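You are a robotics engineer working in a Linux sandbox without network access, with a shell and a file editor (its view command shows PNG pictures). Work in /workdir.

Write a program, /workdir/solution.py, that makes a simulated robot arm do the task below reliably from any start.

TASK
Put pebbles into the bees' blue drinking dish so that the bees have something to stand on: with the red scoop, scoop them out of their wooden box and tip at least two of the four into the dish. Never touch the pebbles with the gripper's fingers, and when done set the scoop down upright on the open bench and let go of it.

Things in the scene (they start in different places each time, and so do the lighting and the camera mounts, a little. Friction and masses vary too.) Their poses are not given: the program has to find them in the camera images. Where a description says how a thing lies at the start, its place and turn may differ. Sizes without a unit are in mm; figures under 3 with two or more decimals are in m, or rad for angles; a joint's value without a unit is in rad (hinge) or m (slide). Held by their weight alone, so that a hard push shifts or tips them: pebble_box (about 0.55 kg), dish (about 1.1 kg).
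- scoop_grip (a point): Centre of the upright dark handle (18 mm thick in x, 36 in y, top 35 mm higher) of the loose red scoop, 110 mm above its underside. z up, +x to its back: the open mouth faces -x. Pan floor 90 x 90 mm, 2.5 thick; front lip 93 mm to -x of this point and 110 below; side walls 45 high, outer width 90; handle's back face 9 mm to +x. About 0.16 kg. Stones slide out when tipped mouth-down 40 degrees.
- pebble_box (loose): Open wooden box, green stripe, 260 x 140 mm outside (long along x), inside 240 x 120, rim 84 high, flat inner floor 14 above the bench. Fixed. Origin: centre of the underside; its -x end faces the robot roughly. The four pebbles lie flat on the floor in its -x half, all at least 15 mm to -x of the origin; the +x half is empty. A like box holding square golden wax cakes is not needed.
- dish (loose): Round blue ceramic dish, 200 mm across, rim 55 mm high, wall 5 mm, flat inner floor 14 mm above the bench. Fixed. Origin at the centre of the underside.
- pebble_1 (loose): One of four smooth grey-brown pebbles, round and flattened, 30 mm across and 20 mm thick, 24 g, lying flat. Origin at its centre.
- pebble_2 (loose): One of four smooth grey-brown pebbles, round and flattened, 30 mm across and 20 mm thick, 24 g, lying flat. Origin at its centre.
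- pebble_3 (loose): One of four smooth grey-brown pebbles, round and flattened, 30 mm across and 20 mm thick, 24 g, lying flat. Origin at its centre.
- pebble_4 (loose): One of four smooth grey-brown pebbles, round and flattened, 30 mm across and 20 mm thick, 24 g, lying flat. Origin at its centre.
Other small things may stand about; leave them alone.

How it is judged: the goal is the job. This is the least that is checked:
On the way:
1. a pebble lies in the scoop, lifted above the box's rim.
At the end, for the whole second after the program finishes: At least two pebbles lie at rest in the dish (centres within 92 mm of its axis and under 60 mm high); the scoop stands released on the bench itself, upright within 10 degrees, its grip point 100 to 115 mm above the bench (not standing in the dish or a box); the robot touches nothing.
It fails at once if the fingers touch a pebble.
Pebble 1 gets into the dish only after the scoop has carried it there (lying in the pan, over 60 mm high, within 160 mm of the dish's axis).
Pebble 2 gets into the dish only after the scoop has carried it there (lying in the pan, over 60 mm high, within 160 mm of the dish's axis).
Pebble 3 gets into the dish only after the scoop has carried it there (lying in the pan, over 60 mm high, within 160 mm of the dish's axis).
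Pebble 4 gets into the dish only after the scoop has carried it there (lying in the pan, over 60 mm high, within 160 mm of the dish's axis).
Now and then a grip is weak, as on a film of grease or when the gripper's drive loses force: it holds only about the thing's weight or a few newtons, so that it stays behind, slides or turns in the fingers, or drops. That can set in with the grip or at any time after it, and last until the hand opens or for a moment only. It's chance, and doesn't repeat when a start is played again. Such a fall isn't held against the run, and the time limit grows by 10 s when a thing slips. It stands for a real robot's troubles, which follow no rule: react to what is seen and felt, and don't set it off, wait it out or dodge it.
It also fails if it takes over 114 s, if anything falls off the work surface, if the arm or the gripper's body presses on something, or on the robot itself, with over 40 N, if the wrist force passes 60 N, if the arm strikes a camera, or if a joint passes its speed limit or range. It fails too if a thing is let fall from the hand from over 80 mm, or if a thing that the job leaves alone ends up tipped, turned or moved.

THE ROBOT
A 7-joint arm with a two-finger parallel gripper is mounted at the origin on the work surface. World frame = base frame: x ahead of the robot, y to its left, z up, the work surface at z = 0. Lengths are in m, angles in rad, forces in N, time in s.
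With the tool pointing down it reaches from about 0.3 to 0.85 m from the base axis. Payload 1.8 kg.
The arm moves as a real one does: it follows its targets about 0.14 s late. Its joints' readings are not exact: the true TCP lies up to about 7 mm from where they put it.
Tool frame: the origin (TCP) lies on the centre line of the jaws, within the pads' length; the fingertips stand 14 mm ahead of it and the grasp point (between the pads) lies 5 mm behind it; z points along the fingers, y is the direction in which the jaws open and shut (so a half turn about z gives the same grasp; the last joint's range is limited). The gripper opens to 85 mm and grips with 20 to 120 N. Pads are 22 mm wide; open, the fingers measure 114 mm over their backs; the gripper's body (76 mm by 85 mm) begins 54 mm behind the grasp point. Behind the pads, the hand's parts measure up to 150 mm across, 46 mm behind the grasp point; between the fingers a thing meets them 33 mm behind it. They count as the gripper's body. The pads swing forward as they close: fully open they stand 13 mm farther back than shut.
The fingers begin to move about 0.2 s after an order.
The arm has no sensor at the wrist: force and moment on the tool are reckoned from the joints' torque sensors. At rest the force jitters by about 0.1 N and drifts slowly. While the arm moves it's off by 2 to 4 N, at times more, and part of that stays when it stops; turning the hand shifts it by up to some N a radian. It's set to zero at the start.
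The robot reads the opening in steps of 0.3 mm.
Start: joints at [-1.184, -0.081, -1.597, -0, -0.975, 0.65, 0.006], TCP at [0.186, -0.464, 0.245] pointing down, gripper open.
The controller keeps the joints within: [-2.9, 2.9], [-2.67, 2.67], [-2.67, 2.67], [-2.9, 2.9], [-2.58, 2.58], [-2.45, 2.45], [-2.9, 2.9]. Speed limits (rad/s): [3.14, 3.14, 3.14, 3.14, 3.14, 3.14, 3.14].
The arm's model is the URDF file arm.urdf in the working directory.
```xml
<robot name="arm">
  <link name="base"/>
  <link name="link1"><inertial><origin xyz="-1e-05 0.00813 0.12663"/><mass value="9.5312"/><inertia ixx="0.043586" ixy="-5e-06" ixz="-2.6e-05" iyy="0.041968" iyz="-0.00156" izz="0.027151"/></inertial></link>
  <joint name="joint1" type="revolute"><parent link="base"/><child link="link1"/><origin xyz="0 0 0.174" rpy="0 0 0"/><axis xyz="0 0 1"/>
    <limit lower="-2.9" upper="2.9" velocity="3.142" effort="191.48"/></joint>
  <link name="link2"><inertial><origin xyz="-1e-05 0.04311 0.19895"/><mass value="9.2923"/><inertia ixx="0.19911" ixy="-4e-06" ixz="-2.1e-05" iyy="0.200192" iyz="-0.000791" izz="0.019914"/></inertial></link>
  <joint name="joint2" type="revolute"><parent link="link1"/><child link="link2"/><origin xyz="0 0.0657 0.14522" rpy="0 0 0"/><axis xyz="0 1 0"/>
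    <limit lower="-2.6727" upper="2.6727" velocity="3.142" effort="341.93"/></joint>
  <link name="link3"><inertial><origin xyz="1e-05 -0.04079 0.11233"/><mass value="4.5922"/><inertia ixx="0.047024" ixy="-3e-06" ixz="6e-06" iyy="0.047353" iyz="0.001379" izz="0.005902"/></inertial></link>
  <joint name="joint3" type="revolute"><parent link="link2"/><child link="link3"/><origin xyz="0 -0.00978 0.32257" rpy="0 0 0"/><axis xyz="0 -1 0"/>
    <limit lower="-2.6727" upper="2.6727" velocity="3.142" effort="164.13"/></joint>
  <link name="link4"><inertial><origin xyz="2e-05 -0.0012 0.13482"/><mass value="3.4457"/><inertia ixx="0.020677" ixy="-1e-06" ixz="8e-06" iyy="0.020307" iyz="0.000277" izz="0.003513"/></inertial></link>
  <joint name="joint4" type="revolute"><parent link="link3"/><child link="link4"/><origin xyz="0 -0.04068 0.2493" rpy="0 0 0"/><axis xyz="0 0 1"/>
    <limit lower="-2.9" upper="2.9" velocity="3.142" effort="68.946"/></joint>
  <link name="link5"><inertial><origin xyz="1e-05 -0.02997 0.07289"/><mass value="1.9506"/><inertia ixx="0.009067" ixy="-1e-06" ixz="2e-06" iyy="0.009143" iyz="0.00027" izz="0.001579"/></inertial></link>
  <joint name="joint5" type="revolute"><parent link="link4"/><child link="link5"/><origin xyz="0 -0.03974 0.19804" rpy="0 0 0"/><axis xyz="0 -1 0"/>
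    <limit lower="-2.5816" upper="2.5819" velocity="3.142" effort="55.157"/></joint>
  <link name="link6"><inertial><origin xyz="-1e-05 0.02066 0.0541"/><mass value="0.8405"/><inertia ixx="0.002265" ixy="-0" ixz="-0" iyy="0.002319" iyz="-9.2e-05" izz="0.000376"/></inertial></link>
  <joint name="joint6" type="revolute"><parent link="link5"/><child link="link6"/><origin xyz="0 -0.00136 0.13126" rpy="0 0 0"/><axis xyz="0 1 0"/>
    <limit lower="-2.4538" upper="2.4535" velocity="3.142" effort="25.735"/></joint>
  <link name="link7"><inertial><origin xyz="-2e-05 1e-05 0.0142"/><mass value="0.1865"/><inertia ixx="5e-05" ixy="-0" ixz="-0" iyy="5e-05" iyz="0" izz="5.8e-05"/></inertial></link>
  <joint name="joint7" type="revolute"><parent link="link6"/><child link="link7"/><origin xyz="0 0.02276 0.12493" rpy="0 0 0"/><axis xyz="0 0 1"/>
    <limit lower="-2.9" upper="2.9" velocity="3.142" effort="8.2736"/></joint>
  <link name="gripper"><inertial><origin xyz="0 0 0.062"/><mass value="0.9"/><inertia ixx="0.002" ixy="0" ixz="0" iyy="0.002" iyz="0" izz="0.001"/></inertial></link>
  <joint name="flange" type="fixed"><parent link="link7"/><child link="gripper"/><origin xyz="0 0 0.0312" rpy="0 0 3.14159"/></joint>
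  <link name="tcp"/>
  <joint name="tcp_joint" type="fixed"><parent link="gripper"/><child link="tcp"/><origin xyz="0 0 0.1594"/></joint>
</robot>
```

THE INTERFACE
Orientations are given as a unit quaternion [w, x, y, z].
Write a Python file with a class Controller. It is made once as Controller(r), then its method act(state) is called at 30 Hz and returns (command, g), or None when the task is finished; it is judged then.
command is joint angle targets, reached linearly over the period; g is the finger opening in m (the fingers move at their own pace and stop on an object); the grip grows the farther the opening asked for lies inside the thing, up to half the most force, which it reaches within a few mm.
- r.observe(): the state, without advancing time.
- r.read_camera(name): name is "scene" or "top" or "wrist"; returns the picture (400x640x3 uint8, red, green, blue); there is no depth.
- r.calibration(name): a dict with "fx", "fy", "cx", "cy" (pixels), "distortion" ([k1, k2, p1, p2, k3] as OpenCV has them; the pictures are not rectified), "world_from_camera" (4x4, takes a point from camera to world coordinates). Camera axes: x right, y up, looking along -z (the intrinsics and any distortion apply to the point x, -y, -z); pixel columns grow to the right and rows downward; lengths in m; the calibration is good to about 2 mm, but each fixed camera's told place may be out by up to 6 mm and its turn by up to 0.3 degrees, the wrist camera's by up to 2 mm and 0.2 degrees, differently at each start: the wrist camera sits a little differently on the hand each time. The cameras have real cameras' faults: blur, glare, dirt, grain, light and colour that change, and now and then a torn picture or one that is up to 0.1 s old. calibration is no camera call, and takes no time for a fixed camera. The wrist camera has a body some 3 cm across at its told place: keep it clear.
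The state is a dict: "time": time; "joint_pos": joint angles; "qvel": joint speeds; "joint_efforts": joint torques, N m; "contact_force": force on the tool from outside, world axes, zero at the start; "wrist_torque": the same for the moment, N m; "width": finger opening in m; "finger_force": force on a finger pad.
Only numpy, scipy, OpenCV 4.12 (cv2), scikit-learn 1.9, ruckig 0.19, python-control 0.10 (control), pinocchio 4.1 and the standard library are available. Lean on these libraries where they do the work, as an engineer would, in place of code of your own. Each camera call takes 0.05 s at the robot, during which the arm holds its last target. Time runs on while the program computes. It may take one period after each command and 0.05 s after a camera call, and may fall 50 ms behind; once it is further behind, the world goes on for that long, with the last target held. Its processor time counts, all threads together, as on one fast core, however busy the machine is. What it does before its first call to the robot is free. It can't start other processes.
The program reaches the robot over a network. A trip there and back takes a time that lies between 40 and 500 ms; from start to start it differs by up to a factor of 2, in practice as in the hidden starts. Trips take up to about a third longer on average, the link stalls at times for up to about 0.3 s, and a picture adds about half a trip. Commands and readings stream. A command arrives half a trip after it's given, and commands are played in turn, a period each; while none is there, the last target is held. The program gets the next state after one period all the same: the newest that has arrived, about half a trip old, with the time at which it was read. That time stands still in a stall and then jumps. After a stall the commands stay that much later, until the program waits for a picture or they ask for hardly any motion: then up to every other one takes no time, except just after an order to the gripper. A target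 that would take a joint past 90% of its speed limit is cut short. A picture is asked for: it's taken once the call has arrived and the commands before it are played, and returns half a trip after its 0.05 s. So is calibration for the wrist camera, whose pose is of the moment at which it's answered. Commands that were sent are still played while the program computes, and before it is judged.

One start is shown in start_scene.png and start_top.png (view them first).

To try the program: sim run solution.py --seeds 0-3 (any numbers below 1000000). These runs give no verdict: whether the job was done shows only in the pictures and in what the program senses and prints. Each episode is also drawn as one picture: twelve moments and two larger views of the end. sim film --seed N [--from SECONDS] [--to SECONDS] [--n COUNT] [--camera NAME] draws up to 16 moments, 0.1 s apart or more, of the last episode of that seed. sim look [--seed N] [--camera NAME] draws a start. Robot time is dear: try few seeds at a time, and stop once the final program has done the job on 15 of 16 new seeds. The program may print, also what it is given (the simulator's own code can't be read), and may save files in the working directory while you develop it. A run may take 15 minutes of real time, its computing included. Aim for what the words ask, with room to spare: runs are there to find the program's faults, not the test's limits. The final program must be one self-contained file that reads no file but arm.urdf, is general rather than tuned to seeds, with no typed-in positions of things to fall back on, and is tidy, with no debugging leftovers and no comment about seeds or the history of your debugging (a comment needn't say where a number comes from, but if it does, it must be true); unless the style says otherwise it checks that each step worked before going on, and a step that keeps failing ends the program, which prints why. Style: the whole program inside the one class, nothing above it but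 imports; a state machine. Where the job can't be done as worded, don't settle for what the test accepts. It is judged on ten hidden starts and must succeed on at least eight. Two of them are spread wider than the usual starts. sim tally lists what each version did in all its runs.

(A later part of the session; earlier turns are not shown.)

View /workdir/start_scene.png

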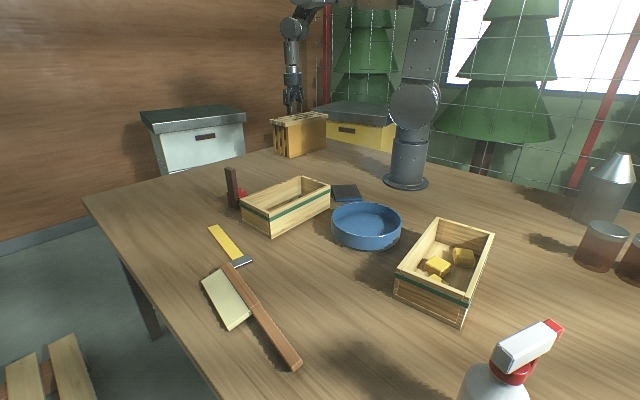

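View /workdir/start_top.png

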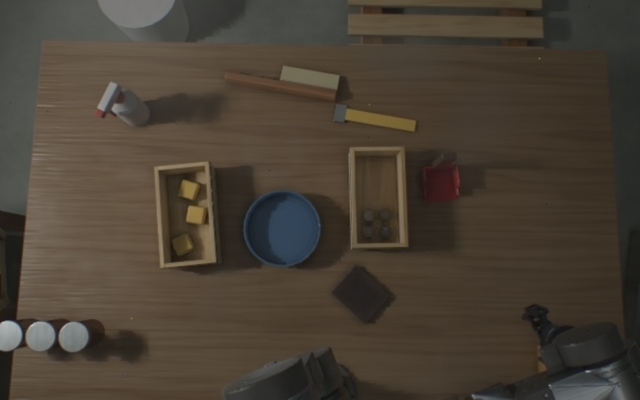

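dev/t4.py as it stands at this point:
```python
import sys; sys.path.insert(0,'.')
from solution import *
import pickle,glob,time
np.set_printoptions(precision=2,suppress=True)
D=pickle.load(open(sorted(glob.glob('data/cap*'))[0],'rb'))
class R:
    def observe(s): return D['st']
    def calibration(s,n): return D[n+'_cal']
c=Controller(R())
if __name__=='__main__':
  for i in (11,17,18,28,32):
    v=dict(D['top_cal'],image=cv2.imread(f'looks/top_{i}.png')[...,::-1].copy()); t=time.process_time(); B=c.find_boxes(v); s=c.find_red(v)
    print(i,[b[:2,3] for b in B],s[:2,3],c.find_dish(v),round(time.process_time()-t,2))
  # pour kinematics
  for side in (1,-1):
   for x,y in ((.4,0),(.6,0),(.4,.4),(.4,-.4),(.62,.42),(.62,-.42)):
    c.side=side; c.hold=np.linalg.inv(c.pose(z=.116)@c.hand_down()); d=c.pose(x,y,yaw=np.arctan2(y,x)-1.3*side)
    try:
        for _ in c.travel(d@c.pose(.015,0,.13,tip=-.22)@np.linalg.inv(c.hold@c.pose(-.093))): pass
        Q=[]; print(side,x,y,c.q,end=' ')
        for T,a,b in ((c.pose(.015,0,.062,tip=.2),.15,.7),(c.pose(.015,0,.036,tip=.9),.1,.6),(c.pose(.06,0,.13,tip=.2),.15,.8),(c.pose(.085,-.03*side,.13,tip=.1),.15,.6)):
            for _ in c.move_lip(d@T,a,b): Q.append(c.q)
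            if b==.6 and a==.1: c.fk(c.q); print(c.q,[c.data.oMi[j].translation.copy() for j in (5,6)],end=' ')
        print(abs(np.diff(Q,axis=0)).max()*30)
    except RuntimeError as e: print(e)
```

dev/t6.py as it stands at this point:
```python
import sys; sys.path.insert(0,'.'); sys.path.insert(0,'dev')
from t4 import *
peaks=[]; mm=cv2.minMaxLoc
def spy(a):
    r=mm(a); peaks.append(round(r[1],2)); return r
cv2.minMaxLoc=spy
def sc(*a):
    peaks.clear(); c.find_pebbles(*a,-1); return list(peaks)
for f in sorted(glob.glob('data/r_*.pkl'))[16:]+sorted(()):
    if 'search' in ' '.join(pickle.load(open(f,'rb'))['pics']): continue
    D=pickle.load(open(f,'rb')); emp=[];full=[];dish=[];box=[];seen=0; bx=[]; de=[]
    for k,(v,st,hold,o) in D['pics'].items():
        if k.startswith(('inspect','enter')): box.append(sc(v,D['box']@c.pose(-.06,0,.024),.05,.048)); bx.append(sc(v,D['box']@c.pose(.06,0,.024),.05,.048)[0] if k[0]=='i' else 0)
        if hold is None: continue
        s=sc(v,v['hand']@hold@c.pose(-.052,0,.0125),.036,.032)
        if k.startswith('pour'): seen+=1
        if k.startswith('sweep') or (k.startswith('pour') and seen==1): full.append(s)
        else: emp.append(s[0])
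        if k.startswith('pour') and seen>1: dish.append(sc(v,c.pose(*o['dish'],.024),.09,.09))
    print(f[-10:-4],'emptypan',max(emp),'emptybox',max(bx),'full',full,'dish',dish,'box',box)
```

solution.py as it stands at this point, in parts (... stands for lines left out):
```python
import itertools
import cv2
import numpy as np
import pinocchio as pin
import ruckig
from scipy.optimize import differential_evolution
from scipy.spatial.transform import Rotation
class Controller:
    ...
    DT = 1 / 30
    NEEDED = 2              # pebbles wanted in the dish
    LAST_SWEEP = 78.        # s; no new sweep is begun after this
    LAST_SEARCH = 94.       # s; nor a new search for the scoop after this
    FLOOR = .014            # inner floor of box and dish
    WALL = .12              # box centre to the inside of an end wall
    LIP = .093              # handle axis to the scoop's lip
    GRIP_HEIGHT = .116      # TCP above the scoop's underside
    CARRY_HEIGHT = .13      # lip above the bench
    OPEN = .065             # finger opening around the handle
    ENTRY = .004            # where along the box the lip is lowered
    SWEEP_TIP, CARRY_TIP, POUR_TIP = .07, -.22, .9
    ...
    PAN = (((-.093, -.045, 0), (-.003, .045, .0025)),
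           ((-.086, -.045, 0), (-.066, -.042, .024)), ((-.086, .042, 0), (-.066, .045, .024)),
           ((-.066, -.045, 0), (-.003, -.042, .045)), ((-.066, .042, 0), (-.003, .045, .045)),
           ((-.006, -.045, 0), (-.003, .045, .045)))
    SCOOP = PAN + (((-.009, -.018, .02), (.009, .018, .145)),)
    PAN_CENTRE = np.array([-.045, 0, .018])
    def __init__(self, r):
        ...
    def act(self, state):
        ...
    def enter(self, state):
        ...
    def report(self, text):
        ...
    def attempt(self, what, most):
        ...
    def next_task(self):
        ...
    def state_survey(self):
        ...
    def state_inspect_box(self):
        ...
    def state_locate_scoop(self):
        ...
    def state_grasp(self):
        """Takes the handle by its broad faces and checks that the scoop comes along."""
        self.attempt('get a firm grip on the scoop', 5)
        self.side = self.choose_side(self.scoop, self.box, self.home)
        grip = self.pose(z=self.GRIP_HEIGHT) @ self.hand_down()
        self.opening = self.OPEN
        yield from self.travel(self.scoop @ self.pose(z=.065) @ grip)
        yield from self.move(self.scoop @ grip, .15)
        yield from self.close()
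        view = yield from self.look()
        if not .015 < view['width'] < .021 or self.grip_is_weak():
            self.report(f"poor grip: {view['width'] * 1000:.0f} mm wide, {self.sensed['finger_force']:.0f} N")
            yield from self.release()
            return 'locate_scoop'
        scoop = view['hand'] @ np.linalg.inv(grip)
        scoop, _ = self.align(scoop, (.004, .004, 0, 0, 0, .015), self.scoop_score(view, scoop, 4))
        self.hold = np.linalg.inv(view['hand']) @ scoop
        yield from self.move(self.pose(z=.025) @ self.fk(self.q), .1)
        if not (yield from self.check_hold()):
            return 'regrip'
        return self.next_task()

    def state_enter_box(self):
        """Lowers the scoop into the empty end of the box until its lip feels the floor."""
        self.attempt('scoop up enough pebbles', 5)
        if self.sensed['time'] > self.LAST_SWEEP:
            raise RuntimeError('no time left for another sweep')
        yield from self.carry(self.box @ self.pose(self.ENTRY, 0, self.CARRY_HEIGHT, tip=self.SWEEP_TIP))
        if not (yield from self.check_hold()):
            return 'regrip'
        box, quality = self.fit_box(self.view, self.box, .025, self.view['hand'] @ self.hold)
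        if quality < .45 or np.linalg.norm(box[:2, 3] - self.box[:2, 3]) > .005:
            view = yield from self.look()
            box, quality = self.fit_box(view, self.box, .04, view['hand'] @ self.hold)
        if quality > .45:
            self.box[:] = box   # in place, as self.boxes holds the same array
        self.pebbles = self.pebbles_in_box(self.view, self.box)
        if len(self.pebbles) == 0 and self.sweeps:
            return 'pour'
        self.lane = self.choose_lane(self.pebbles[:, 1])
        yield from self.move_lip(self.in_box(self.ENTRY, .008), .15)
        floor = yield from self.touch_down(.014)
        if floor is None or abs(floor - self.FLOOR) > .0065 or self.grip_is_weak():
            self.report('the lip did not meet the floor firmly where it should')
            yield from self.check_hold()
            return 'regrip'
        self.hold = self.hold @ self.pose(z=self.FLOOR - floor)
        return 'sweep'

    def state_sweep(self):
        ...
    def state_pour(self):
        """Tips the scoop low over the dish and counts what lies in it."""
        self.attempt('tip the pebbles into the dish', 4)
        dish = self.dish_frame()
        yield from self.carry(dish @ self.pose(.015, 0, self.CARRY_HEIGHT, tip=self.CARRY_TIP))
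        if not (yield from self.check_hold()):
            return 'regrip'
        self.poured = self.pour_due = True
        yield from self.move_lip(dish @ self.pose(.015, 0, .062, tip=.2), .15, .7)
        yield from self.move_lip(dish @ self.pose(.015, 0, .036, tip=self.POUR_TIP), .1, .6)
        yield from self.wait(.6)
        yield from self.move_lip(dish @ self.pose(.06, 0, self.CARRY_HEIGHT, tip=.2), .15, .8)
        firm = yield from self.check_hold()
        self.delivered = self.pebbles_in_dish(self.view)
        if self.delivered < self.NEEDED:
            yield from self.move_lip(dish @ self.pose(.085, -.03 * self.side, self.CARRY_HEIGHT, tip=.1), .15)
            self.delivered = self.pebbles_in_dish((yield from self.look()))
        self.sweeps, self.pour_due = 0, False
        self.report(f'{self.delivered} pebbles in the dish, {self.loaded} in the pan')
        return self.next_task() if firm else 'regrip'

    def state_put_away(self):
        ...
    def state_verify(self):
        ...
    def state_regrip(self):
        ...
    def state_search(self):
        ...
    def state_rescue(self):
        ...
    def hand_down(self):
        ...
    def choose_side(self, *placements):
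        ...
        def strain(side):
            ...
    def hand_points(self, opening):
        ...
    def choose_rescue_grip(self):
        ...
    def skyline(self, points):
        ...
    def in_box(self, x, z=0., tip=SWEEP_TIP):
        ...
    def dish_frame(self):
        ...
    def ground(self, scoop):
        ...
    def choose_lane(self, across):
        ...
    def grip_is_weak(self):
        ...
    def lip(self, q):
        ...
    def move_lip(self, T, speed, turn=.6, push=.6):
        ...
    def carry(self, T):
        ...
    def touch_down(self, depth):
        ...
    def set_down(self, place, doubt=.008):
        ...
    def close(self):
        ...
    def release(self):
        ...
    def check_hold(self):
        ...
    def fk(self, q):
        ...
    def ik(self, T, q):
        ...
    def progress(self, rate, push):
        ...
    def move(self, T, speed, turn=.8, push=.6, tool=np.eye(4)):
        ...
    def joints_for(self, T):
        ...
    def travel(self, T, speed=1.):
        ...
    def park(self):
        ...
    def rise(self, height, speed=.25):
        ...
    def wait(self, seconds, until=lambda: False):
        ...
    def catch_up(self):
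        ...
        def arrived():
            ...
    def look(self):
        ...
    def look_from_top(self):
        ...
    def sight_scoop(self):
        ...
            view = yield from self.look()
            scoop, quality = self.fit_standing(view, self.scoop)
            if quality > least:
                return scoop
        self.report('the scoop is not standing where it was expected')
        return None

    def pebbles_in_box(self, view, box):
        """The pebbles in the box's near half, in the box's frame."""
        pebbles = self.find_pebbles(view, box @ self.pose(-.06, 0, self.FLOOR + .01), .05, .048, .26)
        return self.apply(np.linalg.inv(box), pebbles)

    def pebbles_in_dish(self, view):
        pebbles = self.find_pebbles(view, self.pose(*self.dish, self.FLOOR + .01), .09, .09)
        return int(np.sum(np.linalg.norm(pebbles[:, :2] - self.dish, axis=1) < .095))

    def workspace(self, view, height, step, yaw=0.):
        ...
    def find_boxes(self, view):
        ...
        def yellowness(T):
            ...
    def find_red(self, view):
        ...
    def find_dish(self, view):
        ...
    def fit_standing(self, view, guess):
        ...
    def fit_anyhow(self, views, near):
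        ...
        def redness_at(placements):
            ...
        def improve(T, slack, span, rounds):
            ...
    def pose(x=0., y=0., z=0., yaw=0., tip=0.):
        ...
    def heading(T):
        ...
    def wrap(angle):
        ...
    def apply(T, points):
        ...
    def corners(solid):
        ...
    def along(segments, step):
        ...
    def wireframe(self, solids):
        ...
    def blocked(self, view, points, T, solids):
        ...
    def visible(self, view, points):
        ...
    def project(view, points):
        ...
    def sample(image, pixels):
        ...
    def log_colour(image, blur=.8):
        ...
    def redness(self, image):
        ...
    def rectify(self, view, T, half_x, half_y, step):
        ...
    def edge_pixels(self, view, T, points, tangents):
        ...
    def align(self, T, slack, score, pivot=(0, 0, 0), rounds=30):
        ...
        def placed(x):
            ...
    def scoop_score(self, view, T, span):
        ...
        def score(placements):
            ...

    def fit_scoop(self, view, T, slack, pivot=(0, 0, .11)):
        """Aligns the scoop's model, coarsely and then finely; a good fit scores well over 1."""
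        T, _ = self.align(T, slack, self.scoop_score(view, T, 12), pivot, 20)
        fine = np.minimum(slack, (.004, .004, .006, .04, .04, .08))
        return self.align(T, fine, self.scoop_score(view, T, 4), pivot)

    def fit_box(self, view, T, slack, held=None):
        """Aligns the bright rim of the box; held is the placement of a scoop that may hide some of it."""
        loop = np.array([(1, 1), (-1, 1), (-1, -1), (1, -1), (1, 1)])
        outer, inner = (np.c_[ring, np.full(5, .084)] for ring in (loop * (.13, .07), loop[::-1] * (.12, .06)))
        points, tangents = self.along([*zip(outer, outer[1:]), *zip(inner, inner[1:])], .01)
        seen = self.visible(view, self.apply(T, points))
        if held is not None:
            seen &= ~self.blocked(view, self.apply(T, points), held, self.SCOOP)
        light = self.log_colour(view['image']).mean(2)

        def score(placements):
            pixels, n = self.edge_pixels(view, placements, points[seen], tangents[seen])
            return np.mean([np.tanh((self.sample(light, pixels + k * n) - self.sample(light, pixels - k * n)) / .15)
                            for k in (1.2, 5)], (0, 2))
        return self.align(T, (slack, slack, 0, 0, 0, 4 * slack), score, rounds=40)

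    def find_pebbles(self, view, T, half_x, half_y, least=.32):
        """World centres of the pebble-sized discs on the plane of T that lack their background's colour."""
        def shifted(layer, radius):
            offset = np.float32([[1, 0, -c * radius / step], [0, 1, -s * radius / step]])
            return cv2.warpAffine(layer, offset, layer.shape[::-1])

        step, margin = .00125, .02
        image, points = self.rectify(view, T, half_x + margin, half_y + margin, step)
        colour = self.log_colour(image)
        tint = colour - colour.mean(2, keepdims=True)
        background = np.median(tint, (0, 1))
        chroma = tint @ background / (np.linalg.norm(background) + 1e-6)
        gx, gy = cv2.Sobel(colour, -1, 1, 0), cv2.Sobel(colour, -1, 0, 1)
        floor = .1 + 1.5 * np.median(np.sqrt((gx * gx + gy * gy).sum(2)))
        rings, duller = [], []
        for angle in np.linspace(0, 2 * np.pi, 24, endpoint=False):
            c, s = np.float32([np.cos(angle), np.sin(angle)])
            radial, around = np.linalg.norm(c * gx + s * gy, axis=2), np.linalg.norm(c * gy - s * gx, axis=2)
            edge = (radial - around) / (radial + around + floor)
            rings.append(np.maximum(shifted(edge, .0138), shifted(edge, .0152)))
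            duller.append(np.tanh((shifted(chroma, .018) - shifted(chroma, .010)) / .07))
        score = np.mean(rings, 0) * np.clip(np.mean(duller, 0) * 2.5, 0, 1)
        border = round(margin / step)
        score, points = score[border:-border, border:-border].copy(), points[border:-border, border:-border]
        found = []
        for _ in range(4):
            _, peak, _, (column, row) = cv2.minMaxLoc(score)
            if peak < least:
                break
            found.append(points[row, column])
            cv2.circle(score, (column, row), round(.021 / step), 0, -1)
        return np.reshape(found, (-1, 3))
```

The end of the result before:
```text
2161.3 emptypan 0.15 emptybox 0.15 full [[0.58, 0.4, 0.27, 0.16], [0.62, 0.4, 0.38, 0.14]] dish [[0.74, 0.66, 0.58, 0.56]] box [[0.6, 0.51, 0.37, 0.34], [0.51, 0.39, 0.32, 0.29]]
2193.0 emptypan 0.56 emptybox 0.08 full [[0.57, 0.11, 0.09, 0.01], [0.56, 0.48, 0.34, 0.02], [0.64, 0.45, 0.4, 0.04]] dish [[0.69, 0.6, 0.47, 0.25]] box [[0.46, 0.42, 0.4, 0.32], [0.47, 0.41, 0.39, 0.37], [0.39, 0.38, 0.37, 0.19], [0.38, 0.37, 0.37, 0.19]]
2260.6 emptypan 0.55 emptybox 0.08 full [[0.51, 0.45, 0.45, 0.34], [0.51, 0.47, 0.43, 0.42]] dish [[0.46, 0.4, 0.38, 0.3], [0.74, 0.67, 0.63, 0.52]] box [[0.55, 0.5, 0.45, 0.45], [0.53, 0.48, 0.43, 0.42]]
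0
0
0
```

```bash
cd /workdir; python - <<'E'
s=open('solution.py').read()
a="""        return int(np.sum(np.linalg.norm(pebbles[:, :2] - self.dish, axis=1) < .095))
"""
assert a in s
s=s.replace(a,"""        in_pan = self.blocked(view, pebbles, view['hand'] @ self.hold, self.PAN)
        return int(np.sum((np.linalg.norm(pebbles[:, :2] - self.dish, axis=1) < .095) & ~in_pan))
""")
open('solution.py','w').write(s)
E
python - <<'E'
import sys; sys.path.insert(0,'/workdir/dev'); sys.path.insert(0,'/workdir')
import os; os.chdir('/workdir')
from t4 import *
D=pickle.load(open('data/r_1799222260.6.pkl','rb'))
for k,(v,st,hold,o) in D['pics'].items():
    if k.startswith(('pour','put')): c.hold=hold; c.dish=o['dish']; print(k,c.pebbles_in_dish(v))
E
sim run solution.py --seeds 100-107 | tee f1.txt | cut -c1-130
```

```text
pour 36.6 0
pour 51.9 0
pour 57.4 4
put_away 59.7 0
seed 100: ran (41.33 s, 1.45 s of it while the program computed)
  peaks (forces smoothed over 0.04 s; joint_speed as a share of its limit): {'wrist_N': 15.29, 'joint_speed': 0.63}
  printed:
     21.4 s sweep: 3 pebbles in the pan
     30.4 s pour: 4 pebbles in the dish, 0 in the pan
     39.9 s verify: done: 4 pebbles in the dish, the scoop stands on the bench
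seed 101: ran (43.16 s, 1.38 s of it while the program computed)
  peaks (forces smoothed over 0.04 s; joint_speed as a share of its limit): {'wrist_N': 14.33, 'joint_speed': 0.62}
  printed:
     23.2 s sweep: 4 pebbles in the pan
     32.6 s pour: 4 pebbles in the dish, 0 in the pan
     41.7 s verify: done: 4 pebbles in the dish, the scoop stands on the bench
seed 102: stopped at 30.72 s: the force at the wrist passed 60 N (30.72 s, 1.07 s of it while the program computed)
  peaks (forces smoothed over 0.04 s; joint_speed as a share of its limit): {'wrist_N': 60.6, 'joint_speed': 0.32}
  printed:
     26.0 s sweep: 1 pebbles in the pan
seed 103: ran (42.71 s, 1.38 s of it while the program computed)
  peaks (forces smoothed over 0.04 s; joint_speed as a share of its limit): {'wrist_N': 15.35, 'joint_speed': 0.34}
  printed:
     23.2 s sweep: 4 pebbles in the pan
     32.4 s pour: 4 pebbles in the dish, 0 in the pan
     41.3 s verify: done: 4 pebbles in the dish, the scoop stands on the bench
seed 104: ran (41.44 s, 1.38 s of it while the program computed)
  peaks (forces smoothed over 0.04 s; joint_speed as a share of its limit): {'wrist_N': 16.03, 'joint_speed': 0.34}
  printed:
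     21.7 s sweep: 3 pebbles in the pan
     31.2 s pour: 3 pebbles in the dish, 0 in the pan
     40.0 s verify: done: 3 pebbles in the dish, the scoop stands on the bench
seed 105: ran (44.41 s, 1.31 s of it while the program computed)
  peaks (forces smoothed over 0.04 s; joint_speed as a share of its limit): {'wrist_N': 15.25, 'joint_speed': 0.63}
  printed:
     24.0 s sweep: 3 pebbles in the pan
     33.4 s pour: 3 pebbles in the dish, 0 in the pan
     43.0 s verify: done: 3 pebbles in the dish, the scoop stands on the bench
seed 106: ran (48.83 s, 1.27 s of it while the program computed)
  peaks (forces smoothed over 0.04 s; joint_speed as a share of its limit): {'wrist_N': 15.92, 'joint_speed': 0.37}
  printed:
     10.1 s grasp: poor grip: 18 mm wide, 29 N
     28.1 s sweep: 4 pebbles in the pan
     38.1 s pour: 4 pebbles in the dish, 0 in the pan
     47.4 s verify: done: 4 pebbles in the dish, the scoop stands on the bench
seed 107: ran (41.11 s, 1.27 s of it while the program computed)
  peaks (forces smoothed over 0.04 s; joint_speed as a share of its limit): {'wrist_N': 15.29, 'joint_speed': 0.63}
  printed:
     21.3 s sweep: 3 pebbles in the pan
     30.4 s pour: 3 pebbles in the dish, 0 in the pan
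     39.7 s verify: done: 3 pebbles in the dish, the scoop stands on the bench
seed 100 drawn, picture: /workdir/pics/film_40_100.png
seed 101 drawn, picture: /workdir/pics/film_40_101.png
seed 102 drawn, picture: /workdir/pics/film_40_102.png
seed 103 drawn, picture: /workdir/pics/film_40_103.png
seed 104 drawn, picture: /workdir/pics/film_40_104.png
seed 105 drawn, picture: /workdir/pics/film_40_105.png
seed 106 drawn, picture: /workdir/pics/film_40_106.png
seed 107 drawn, picture: /workdir/pics/film_40_107.png
8 run
```

```bash
cd /workdir; sim film --seed 102 --from 16 --to 30.7 --n 16 --camera wrist; sim film --seed 102 --from 26 --to 30.7 --n 8 --camera top
```

View /workdir/pics/film_40_102.png

```text
picture: /workdir/pics/part_2_102.png
picture: /workdir/pics/part_3_102.png
```

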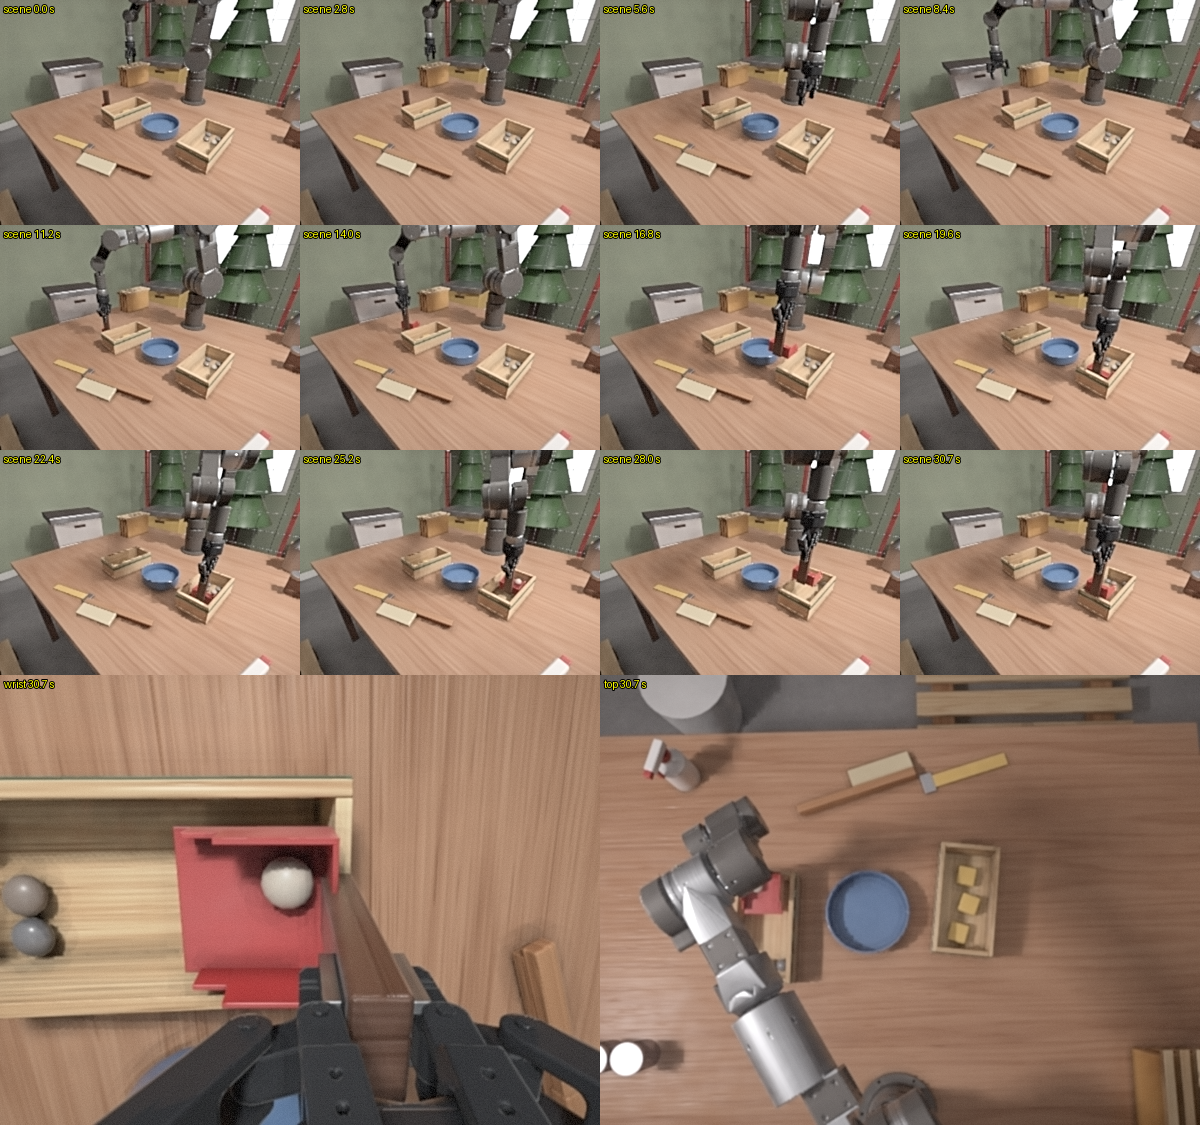

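View /workdir/pics/part_2_102.png

View /workdir/pics/part_3_102.png

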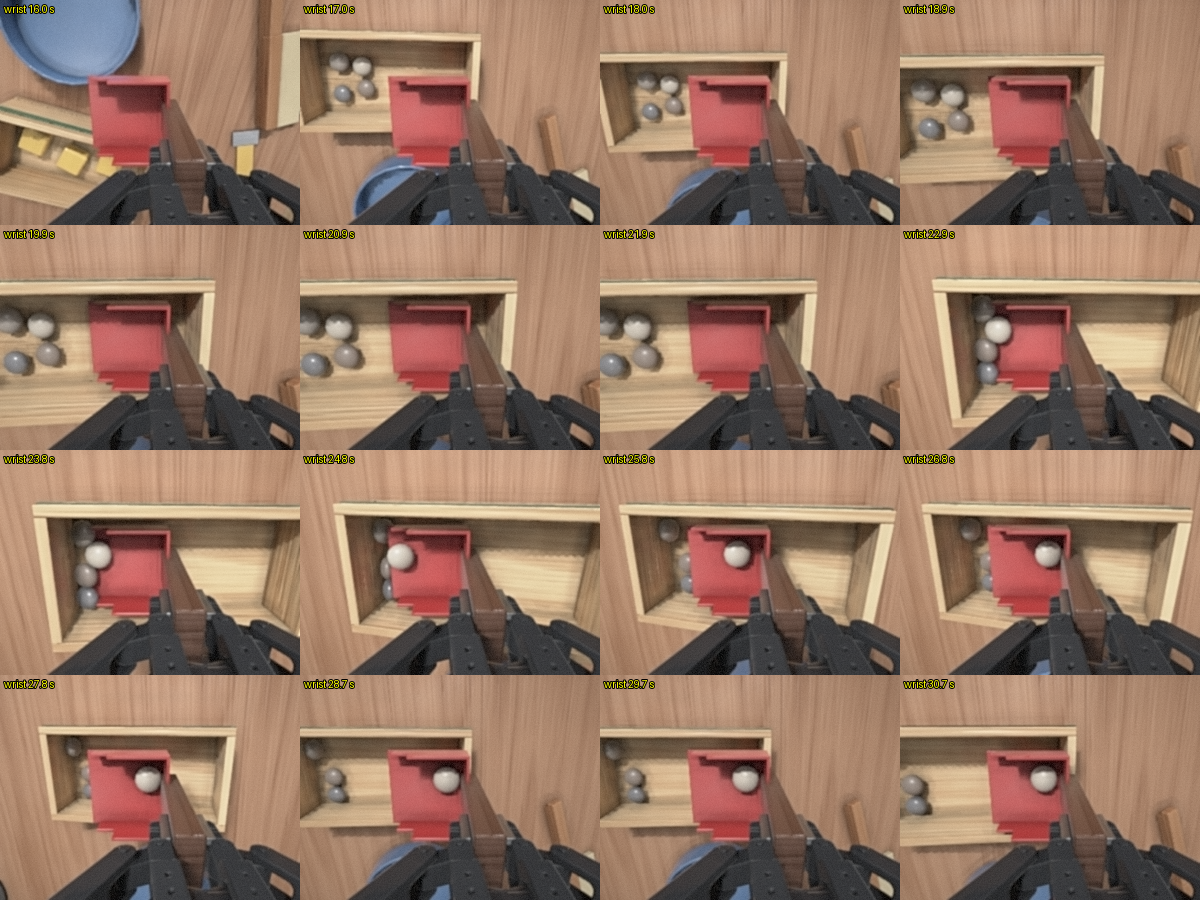

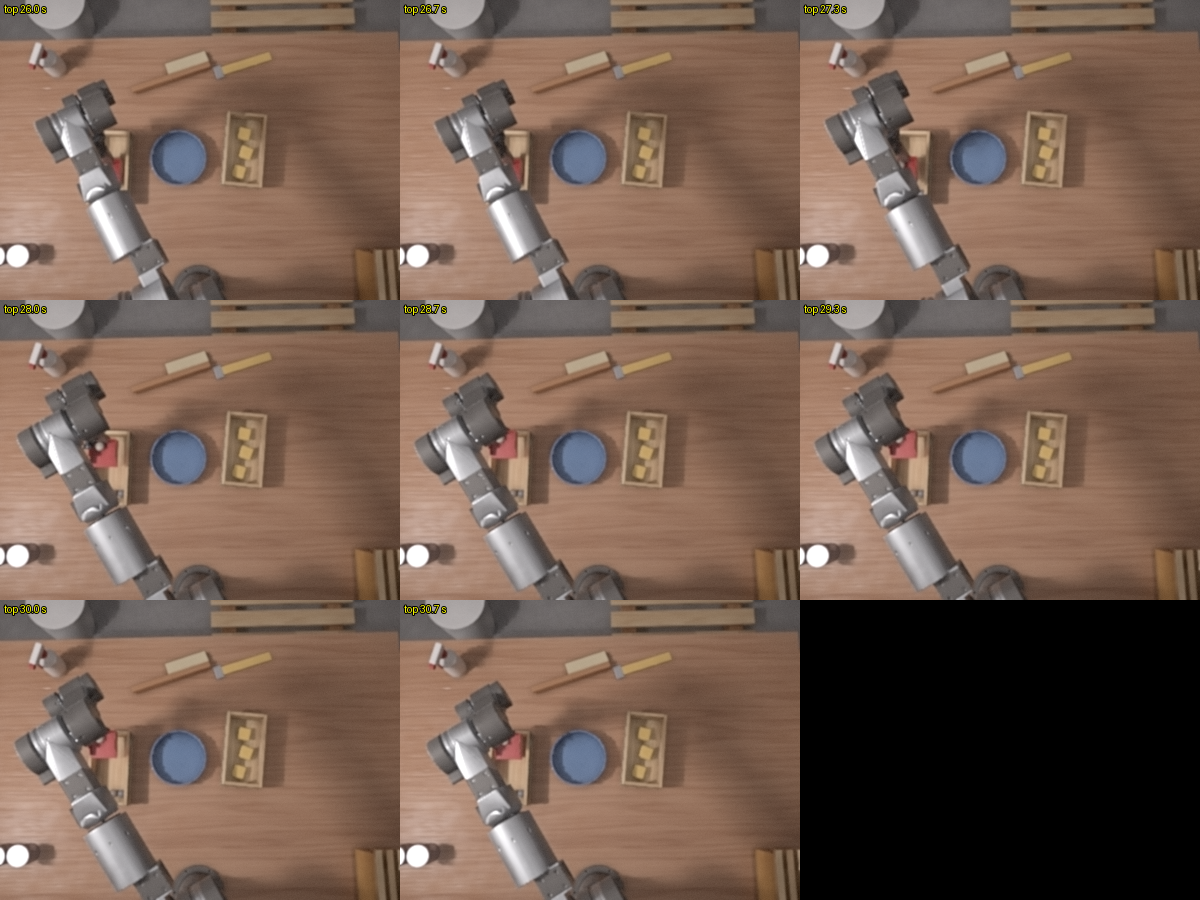

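```bash
cd /workdir; cp solution.py dev/v3.py; python - <<'E'
s=open('solution.py').read()
def rep(a,b):
    global s
    assert s.count(a)==1,a
    s=s.replace(a,b)
def between(a,b,new):
    global s
    i=s.index(a); j=s.index(b,i); s=s[:i]+new+s[j:]
between("        yield from self.carry(self.box @ self.pose(self.ENTRY, 0, self.CARRY_HEIGHT","        self.pebbles = self.pebbles_in_box(self.view","""        yield from self.carry(self.box @ self.pose(-.055, 0, self.CARRY_HEIGHT))
        if not self.track_box((yield from self.look())):
            return 'enter_box' if (yield from self.check_hold()) else 'regrip'
        yield from self.move_lip(self.box @ self.pose(self.ENTRY, 0, self.CARRY_HEIGHT, tip=self.SWEEP_TIP), .2)
        if not (yield from self.check_hold()):
            return 'regrip'
""")
rep("""        if not (yield from self.check_hold()):
            return 'regrip'
        self.report(f'{self.loaded} pebbles in the pan')
        return self.next_task()
""","""        firm = yield from self.check_hold()
        self.track_box(self.view)
        self.report(f'{self.loaded} pebbles in the pan')
        return self.next_task() if firm else 'regrip'
""")
rep("    def pebbles_in_box(",'''    def track_box(self, view):
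        """Follows the box, which a sweep may shove. Both its ends must be in view, or its place along x is a guess."""
        box, quality = self.fit_box(view, self.box, .04, view['hand'] @ self.hold)
        if quality > .45:
            self.box[:] = box   # in place, as self.boxes holds the same array
        else:
            self.report('the rim of the box cannot be made out')
        return quality > .45

    def pebbles_in_box(''')
rep("self.attempt('scoop up enough pebbles', 5)","self.attempt('scoop up enough pebbles', 6)")
open('solution.py','w').write(s)
E
cat > dev/t11.py <<'E'
import sys; sys.path.insert(0,'.'); sys.path.insert(0,'dev')
from t4 import *
# box fit from wrong priors on the post-sweep views
for f in sorted(glob.glob('data/r_*.pkl')):
    D=pickle.load(open(f,'rb'))
    for k,(v,st,hold,o) in D['pics'].items():
        if k.startswith('sweep'):
            B=o['box']; R=[c.fit_box(v,B@c.pose(dx,dy,0,a),.04,v['hand']@hold) for dx,dy,a in ((0,0,0),(.028,0,0),(.02,.006,.05),(.012,-.005,-.04),(-.01,0,0))]
            X=np.array([(np.linalg.inv(B)@r[0])[:2,3]*1e3 for r in R]); print(f[-10:-4],X[0],'spread',np.ptp(X,axis=0),np.array([r[1] for r in R]))
E
python dev/t11.py
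```

```text
8881.6 [-7.07  0.11] spread [0.09 0.19] [0.89 0.88 0.88 0.91 0.89]
8901.2 [-6.37 -0.51] spread [0.19 0.1 ] [0.93 0.87 0.87 0.93 0.93]
8914.2 [-7.34 -0.58] spread [0.11 0.21] [0.95 0.89 0.89 0.93 0.95]
9002.7 [-5.58 -0.54] spread [ 0.39 24.46] [0.61 0.56 0.41 0.55 0.61]
9547.3 [-11.02   0.96] spread [0.2  0.14] [0.9  0.96 0.94 0.94 0.89]
9562.4 [-8.83  3.68] spread [34.2   0.16] [0.9  0.92 0.91 0.54 0.89]
9579.2 [-7.68  3.09] spread [0.93 0.07] [0.84 0.93 0.88 0.87 0.83]
9581.4 [-8.59 -0.51] spread [1.12 0.03] [0.82 0.86 0.84 0.84 0.81]
9820.2 [-4.69  1.24] spread [0.59 0.1 ] [0.9  0.95 0.91 0.92 0.88]
9840.0 [-4.97 -0.17] spread [0.36 0.11] [0.91 0.91 0.91 0.92 0.9 ]
9853.3 [-7.42 -1.68] spread [37.92  0.05] [0.92 0.65 0.91 0.92 0.92]
9858.7 [-6.54  0.61] spread [41.01  0.36] [0.95 0.65 0.97 0.97 0.94]
0076.2 [-8.02  1.93] spread [35.17  0.64] [0.87 0.89 0.88 0.6  0.86]
0089.8 [-7.39 -0.92] spread [0.44 0.12] [0.9  0.92 0.92 0.92 0.89]
0108.3 [-6.94 -1.22] spread [0.7  0.13] [0.92 0.95 0.94 0.93 0.92]
0250.8 [-5.82 -1.97] spread [1.89 0.11] [0.8  0.87 0.84 0.82 0.79]
0977.7 [-7.36  0.01] spread [33.15  0.27] [0.86 0.7  0.64 0.85 0.86]
1305.4 [-5.   -0.86] spread [0.12 0.04] [0.92 0.92 0.92 0.92 0.91]
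1720.4 [-7.66 -1.59] spread [0.79 0.06] [0.94 0.98 0.97 0.96 0.94]
1762.7 [-8.79 -0.39] spread [1.04 0.05] [0.88 0.92 0.91 0.9  0.87]
1895.0 [-8.32  0.03] spread [35.   0.2] [0.86 0.7  0.84 0.85 0.86]
1895.0 [-8.73 -0.72] spread [32.38  0.24] [0.87 0.66 0.85 0.86 0.87]
2161.3 [-7.91  2.14] spread [32.01  0.55] [0.88 0.88 0.88 0.47 0.88]
2193.0 [-1.    0.85] spread [26.39  0.25] [0.86 0.59 0.84 0.85 0.86]
2193.0 [-6.83 -0.04] spread [0.18 0.15] [0.83 0.84 0.85 0.84 0.83]
2260.6 [-7.03  4.16] spread [0.79 0.13] [0.95 0.97 0.95 0.95 0.94]
2268.8 [-7.15  0.12] spread [0.33 0.04] [0.89 0.91 0.91 0.9  0.87]
```

```bash
cd /workdir; python - <<'E'
s=open('solution.py').read()
def between(a,b,new):
    global s
    i=s.index(a); j=s.index(b,i); s=s[:i]+new+s[j:]
between("    def fit_box","    def find_pebbles",'''    def fit_box(self, view, T, slack, held=None):
        """Aligns the box's bright rim and rates it by the worse of ends and sides; a held scoop may hide some."""
        loop = np.array([(1, 1), (-1, 1), (-1, -1), (1, -1), (1, 1)])
        outer, inner = (np.c_[ring, np.full(5, .084)] for ring in (loop * (.13, .07), loop[::-1] * (.12, .06)))
        points, tangents = self.along([*zip(outer, outer[1:]), *zip(inner, inner[1:])], .01)
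        seen = self.visible(view, self.apply(T, points))
        if held is not None:
            seen &= ~self.blocked(view, self.apply(T, points), held, self.SCOOP)
        points, tangents = points[seen], tangents[seen]
        end = abs(tangents[:, 1]) > .5
        if min(end.sum(), (~end).sum()) < 10:
            return T, 0.
        light = self.log_colour(view['image']).mean(2)

        def scores(placements):
            pixels, n = self.edge_pixels(view, placements, points, tangents)
            rise = np.mean([np.tanh((self.sample(light, pixels + k * n) - self.sample(light, pixels - k * n)) / .15)
                            for k in (1.2, 5)], 0)
            return np.array([rise[:, end].mean(1), rise[:, ~end].mean(1)])

        # The ends fix x and the sides fix y and the heading, so each has a full scan of its own.
        across = np.array([T @ self.pose(0, y, 0, yaw) for y in np.arange(-slack, slack, .002)
                           for yaw in np.arange(-4 * slack, 4 * slack, .02)])
        T = across[scores(across)[1].argmax()]
        lengthwise = np.array([T @ self.pose(x) for x in np.arange(-slack, slack, .001)])
        T = lengthwise[scores(lengthwise)[0].argmax()]
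        T, _ = self.align(T, (.003, .003, 0, 0, 0, .025), lambda placements: scores(placements).sum(0))
        return T, scores(T[None]).min()

''')
open('solution.py','w').write(s)
E
cat >> dev/t11.py <<'E'
for f in sorted(glob.glob('data/r_*.pkl')):
    D=pickle.load(open(f,'rb')); k,(v,st,hold,o)=[x for x in D['pics'].items() if x[0].startswith('inspect')][0]; B=D['box']; t=time.process_time()
    R=[c.fit_box(v,B@c.pose(dx,dy,0,a),.025) for dx,dy,a in ((0,0,0),(.015,0.01,0.05),(-.015,-.012,-.05))]
    X=np.array([(np.linalg.inv(B)@r[0])[:2,3]*1e3 for r in R]); print('insp',f[-10:-4],X[0],np.ptp(X,axis=0),np.array([r[1] for r in R]),round((time.process_time()-t)/3,2))
for f in sorted(glob.glob('data/e1*')):
    P=pickle.load(open(f,'rb'))['pics']; b=P['est'][0]
    for k in ('box30','box22'): print(c.fit_box(dict(P[k][1],image=P[k][0],hand=c.fk(P[k][2]['joint_pos']),width=.085),c.pose(b[0],b[1],0,b[2]),.025)[1])
E
python dev/t11.py
```

```text
8881.6 [-7.06  0.19] spread [0.14 0.08] [0.81 0.86 0.86 0.88 0.81]
8901.2 [-6.16 -0.5 ] spread [0.12 0.07] [0.9  0.82 0.82 0.9  0.89]
8914.2 [-7.34 -0.66] spread [0.14 0.07] [0.94 0.86 0.86 0.92 0.95]
9002.7 [-5.63 -0.51] spread [0.24 0.15] [0.59 0.55 0.55 0.53 0.6 ]
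9547.3 [-11.     0.99] spread [0.23 0.16] [0.89 0.95 0.94 0.94 0.88]
9562.4 [-8.87  3.76] spread [1.04 0.1 ] [0.82 0.8  0.81 0.8  0.82]
9579.2 [-7.65  3.05] spread [1.06 0.04] [0.76 0.9  0.78 0.77 0.76]
9581.4 [-8.59 -0.56] spread [1.12 0.05] [0.79 0.86 0.82 0.81 0.79]
9820.2 [-4.7   1.16] spread [0.52 0.1 ] [0.87 0.95 0.89 0.92 0.85]
9840.0 [-4.92 -0.16] spread [0.33 0.09] [0.9  0.88 0.89 0.9  0.9 ]
9853.3 [-7.39 -1.69] spread [0.31 0.03] [0.89 0.89 0.89 0.89 0.89]
9858.7 [-6.49  0.72] spread [0.33 0.08] [0.95 0.96 0.95 0.95 0.93]
0076.2 [-8.02  1.91] spread [1.01 0.13] [0.75 0.71 0.73 0.75 0.75]
0089.8 [-7.4  -0.94] spread [0.41 0.08] [0.87 0.85 0.87 0.87 0.87]
0108.3 [-6.92 -1.11] spread [0.67 0.17] [0.85 0.9  0.89 0.87 0.86]
0250.8 [-5.87 -1.98] spread [1.85 0.06] [0.68 0.76 0.71 0.68 0.68]
0977.7 [-7.37  0.05] spread [0.17 0.07] [0.73 0.57 0.63 0.69 0.73]
1305.4 [-4.98 -0.9 ] spread [0.14 0.03] [0.88 0.9  0.9  0.89 0.87]
1720.4 [-7.69 -1.57] spread [0.68 0.15] [0.92 0.96 0.95 0.93 0.92]
1762.7 [-8.75 -0.37] spread [1.05 0.03] [0.85 0.91 0.88 0.87 0.85]
1895.0 [-8.33  0.01] spread [0.27 0.09] [0.74 0.58 0.63 0.7  0.74]
1895.0 [-8.68 -0.73] spread [0.13 0.14] [0.75 0.61 0.68 0.71 0.76]
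2161.3 [-7.97  2.06] spread [0.04 0.15] [0.87 0.88 0.88 0.88 0.88]
2193.0 [-0.94  0.85] spread [0.24 0.39] [0.74 0.72 0.69 0.72 0.74]
2193.0 [-6.84 -0.02] spread [0.19 0.09] [0.72 0.61 0.7  0.71 0.73]
2260.6 [-7.03  4.13] spread [0.77 0.09] [0.9  0.92 0.89 0.89 0.9 ]
2268.8 [-7.17  0.14] spread [0.24 0.09] [0.88 0.9  0.89 0.89 0.87]
insp 8881.6 [-0.07  1.15] [0.07 0.07] [0.78 0.78 0.78] 0.07
insp 8901.2 [-0.19  1.13] [0.01 0.05] [0.73 0.73 0.73] 0.08
insp 8914.2 [0.69 1.01] [0.03 0.07] [0.83 0.82 0.83] 0.08
insp 9002.7 [-0.23  0.42] [0.03 0.04] [0.72 0.72 0.71] 0.08
insp 9547.3 [-0.87  0.39] [0.03 0.06] [0.66 0.66 0.65] 0.08
insp 9562.4 [ 0.82 -0.02] [0.03 0.08] [0.84 0.84 0.83] 0.07
insp 9579.2 [-1.02  1.78] [0.11 0.06] [0.78 0.78 0.77] 0.06
insp 9581.4 [-0.57  0.35] [0.07 0.07] [0.78 0.78 0.78] 0.06
insp 9820.2 [0.32 1.41] [0.06 0.06] [0.67 0.67 0.66] 0.06
insp 9840.0 [0.58 0.48] [0.02 0.07] [0.83 0.83 0.83] 0.07
insp 9853.3 [-0.39  0.79] [0.05 0.07] [0.8  0.8  0.79] 0.07
insp 9858.7 [-0.43  0.12] [0.01 0.02] [0.81 0.82 0.81] 0.07
insp 0076.2 [2.65 1.28] [0.02 0.05] [0.65 0.65 0.65] 0.06
insp 0089.8 [0.46 0.16] [0.03 0.09] [0.73 0.73 0.73] 0.06
insp 0108.3 [0.22 0.74] [0.08 0.09] [0.87 0.87 0.87] 0.05
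insp 0250.8 [-0.12  0.52] [0.12 0.08] [0.83 0.83 0.83] 0.07
insp 0977.7 [-0.02  1.38] [0.01 0.04] [0.78 0.78 0.78] 0.06
insp 1305.4 [-0.29  0.71] [0.07 0.03] [0.72 0.72 0.72] 0.06
insp 1720.4 [0.66 0.85] [0.03 0.03] [0.83 0.82 0.83] 0.06
insp 1762.7 [-0.72  0.67] [0.07 0.06] [0.79 0.79 0.78] 0.06
insp 1895.0 [16.14  3.21] [49.83  0.7 ] [0.78 0.78 0.23] 0.07
insp 2161.3 [0.43 1.39] [0.09 0.05] [0.89 0.89 0.89] 0.07
insp 2193.0 [23.16  0.98] [49.98  0.83] [0.79 0.78 0.22] 0.05
insp 2260.6 [1.72 0.03] [0.01 0.08] [0.78 0.78 0.78] 0.07
insp 2268.8 [-0.15  0.22] [0.07 0.04] [0.71 0.71 0.7 ] 0.07
0.8156885
0.8413174
0.5981383
0.68708736
0.83669925
0.7772102
```

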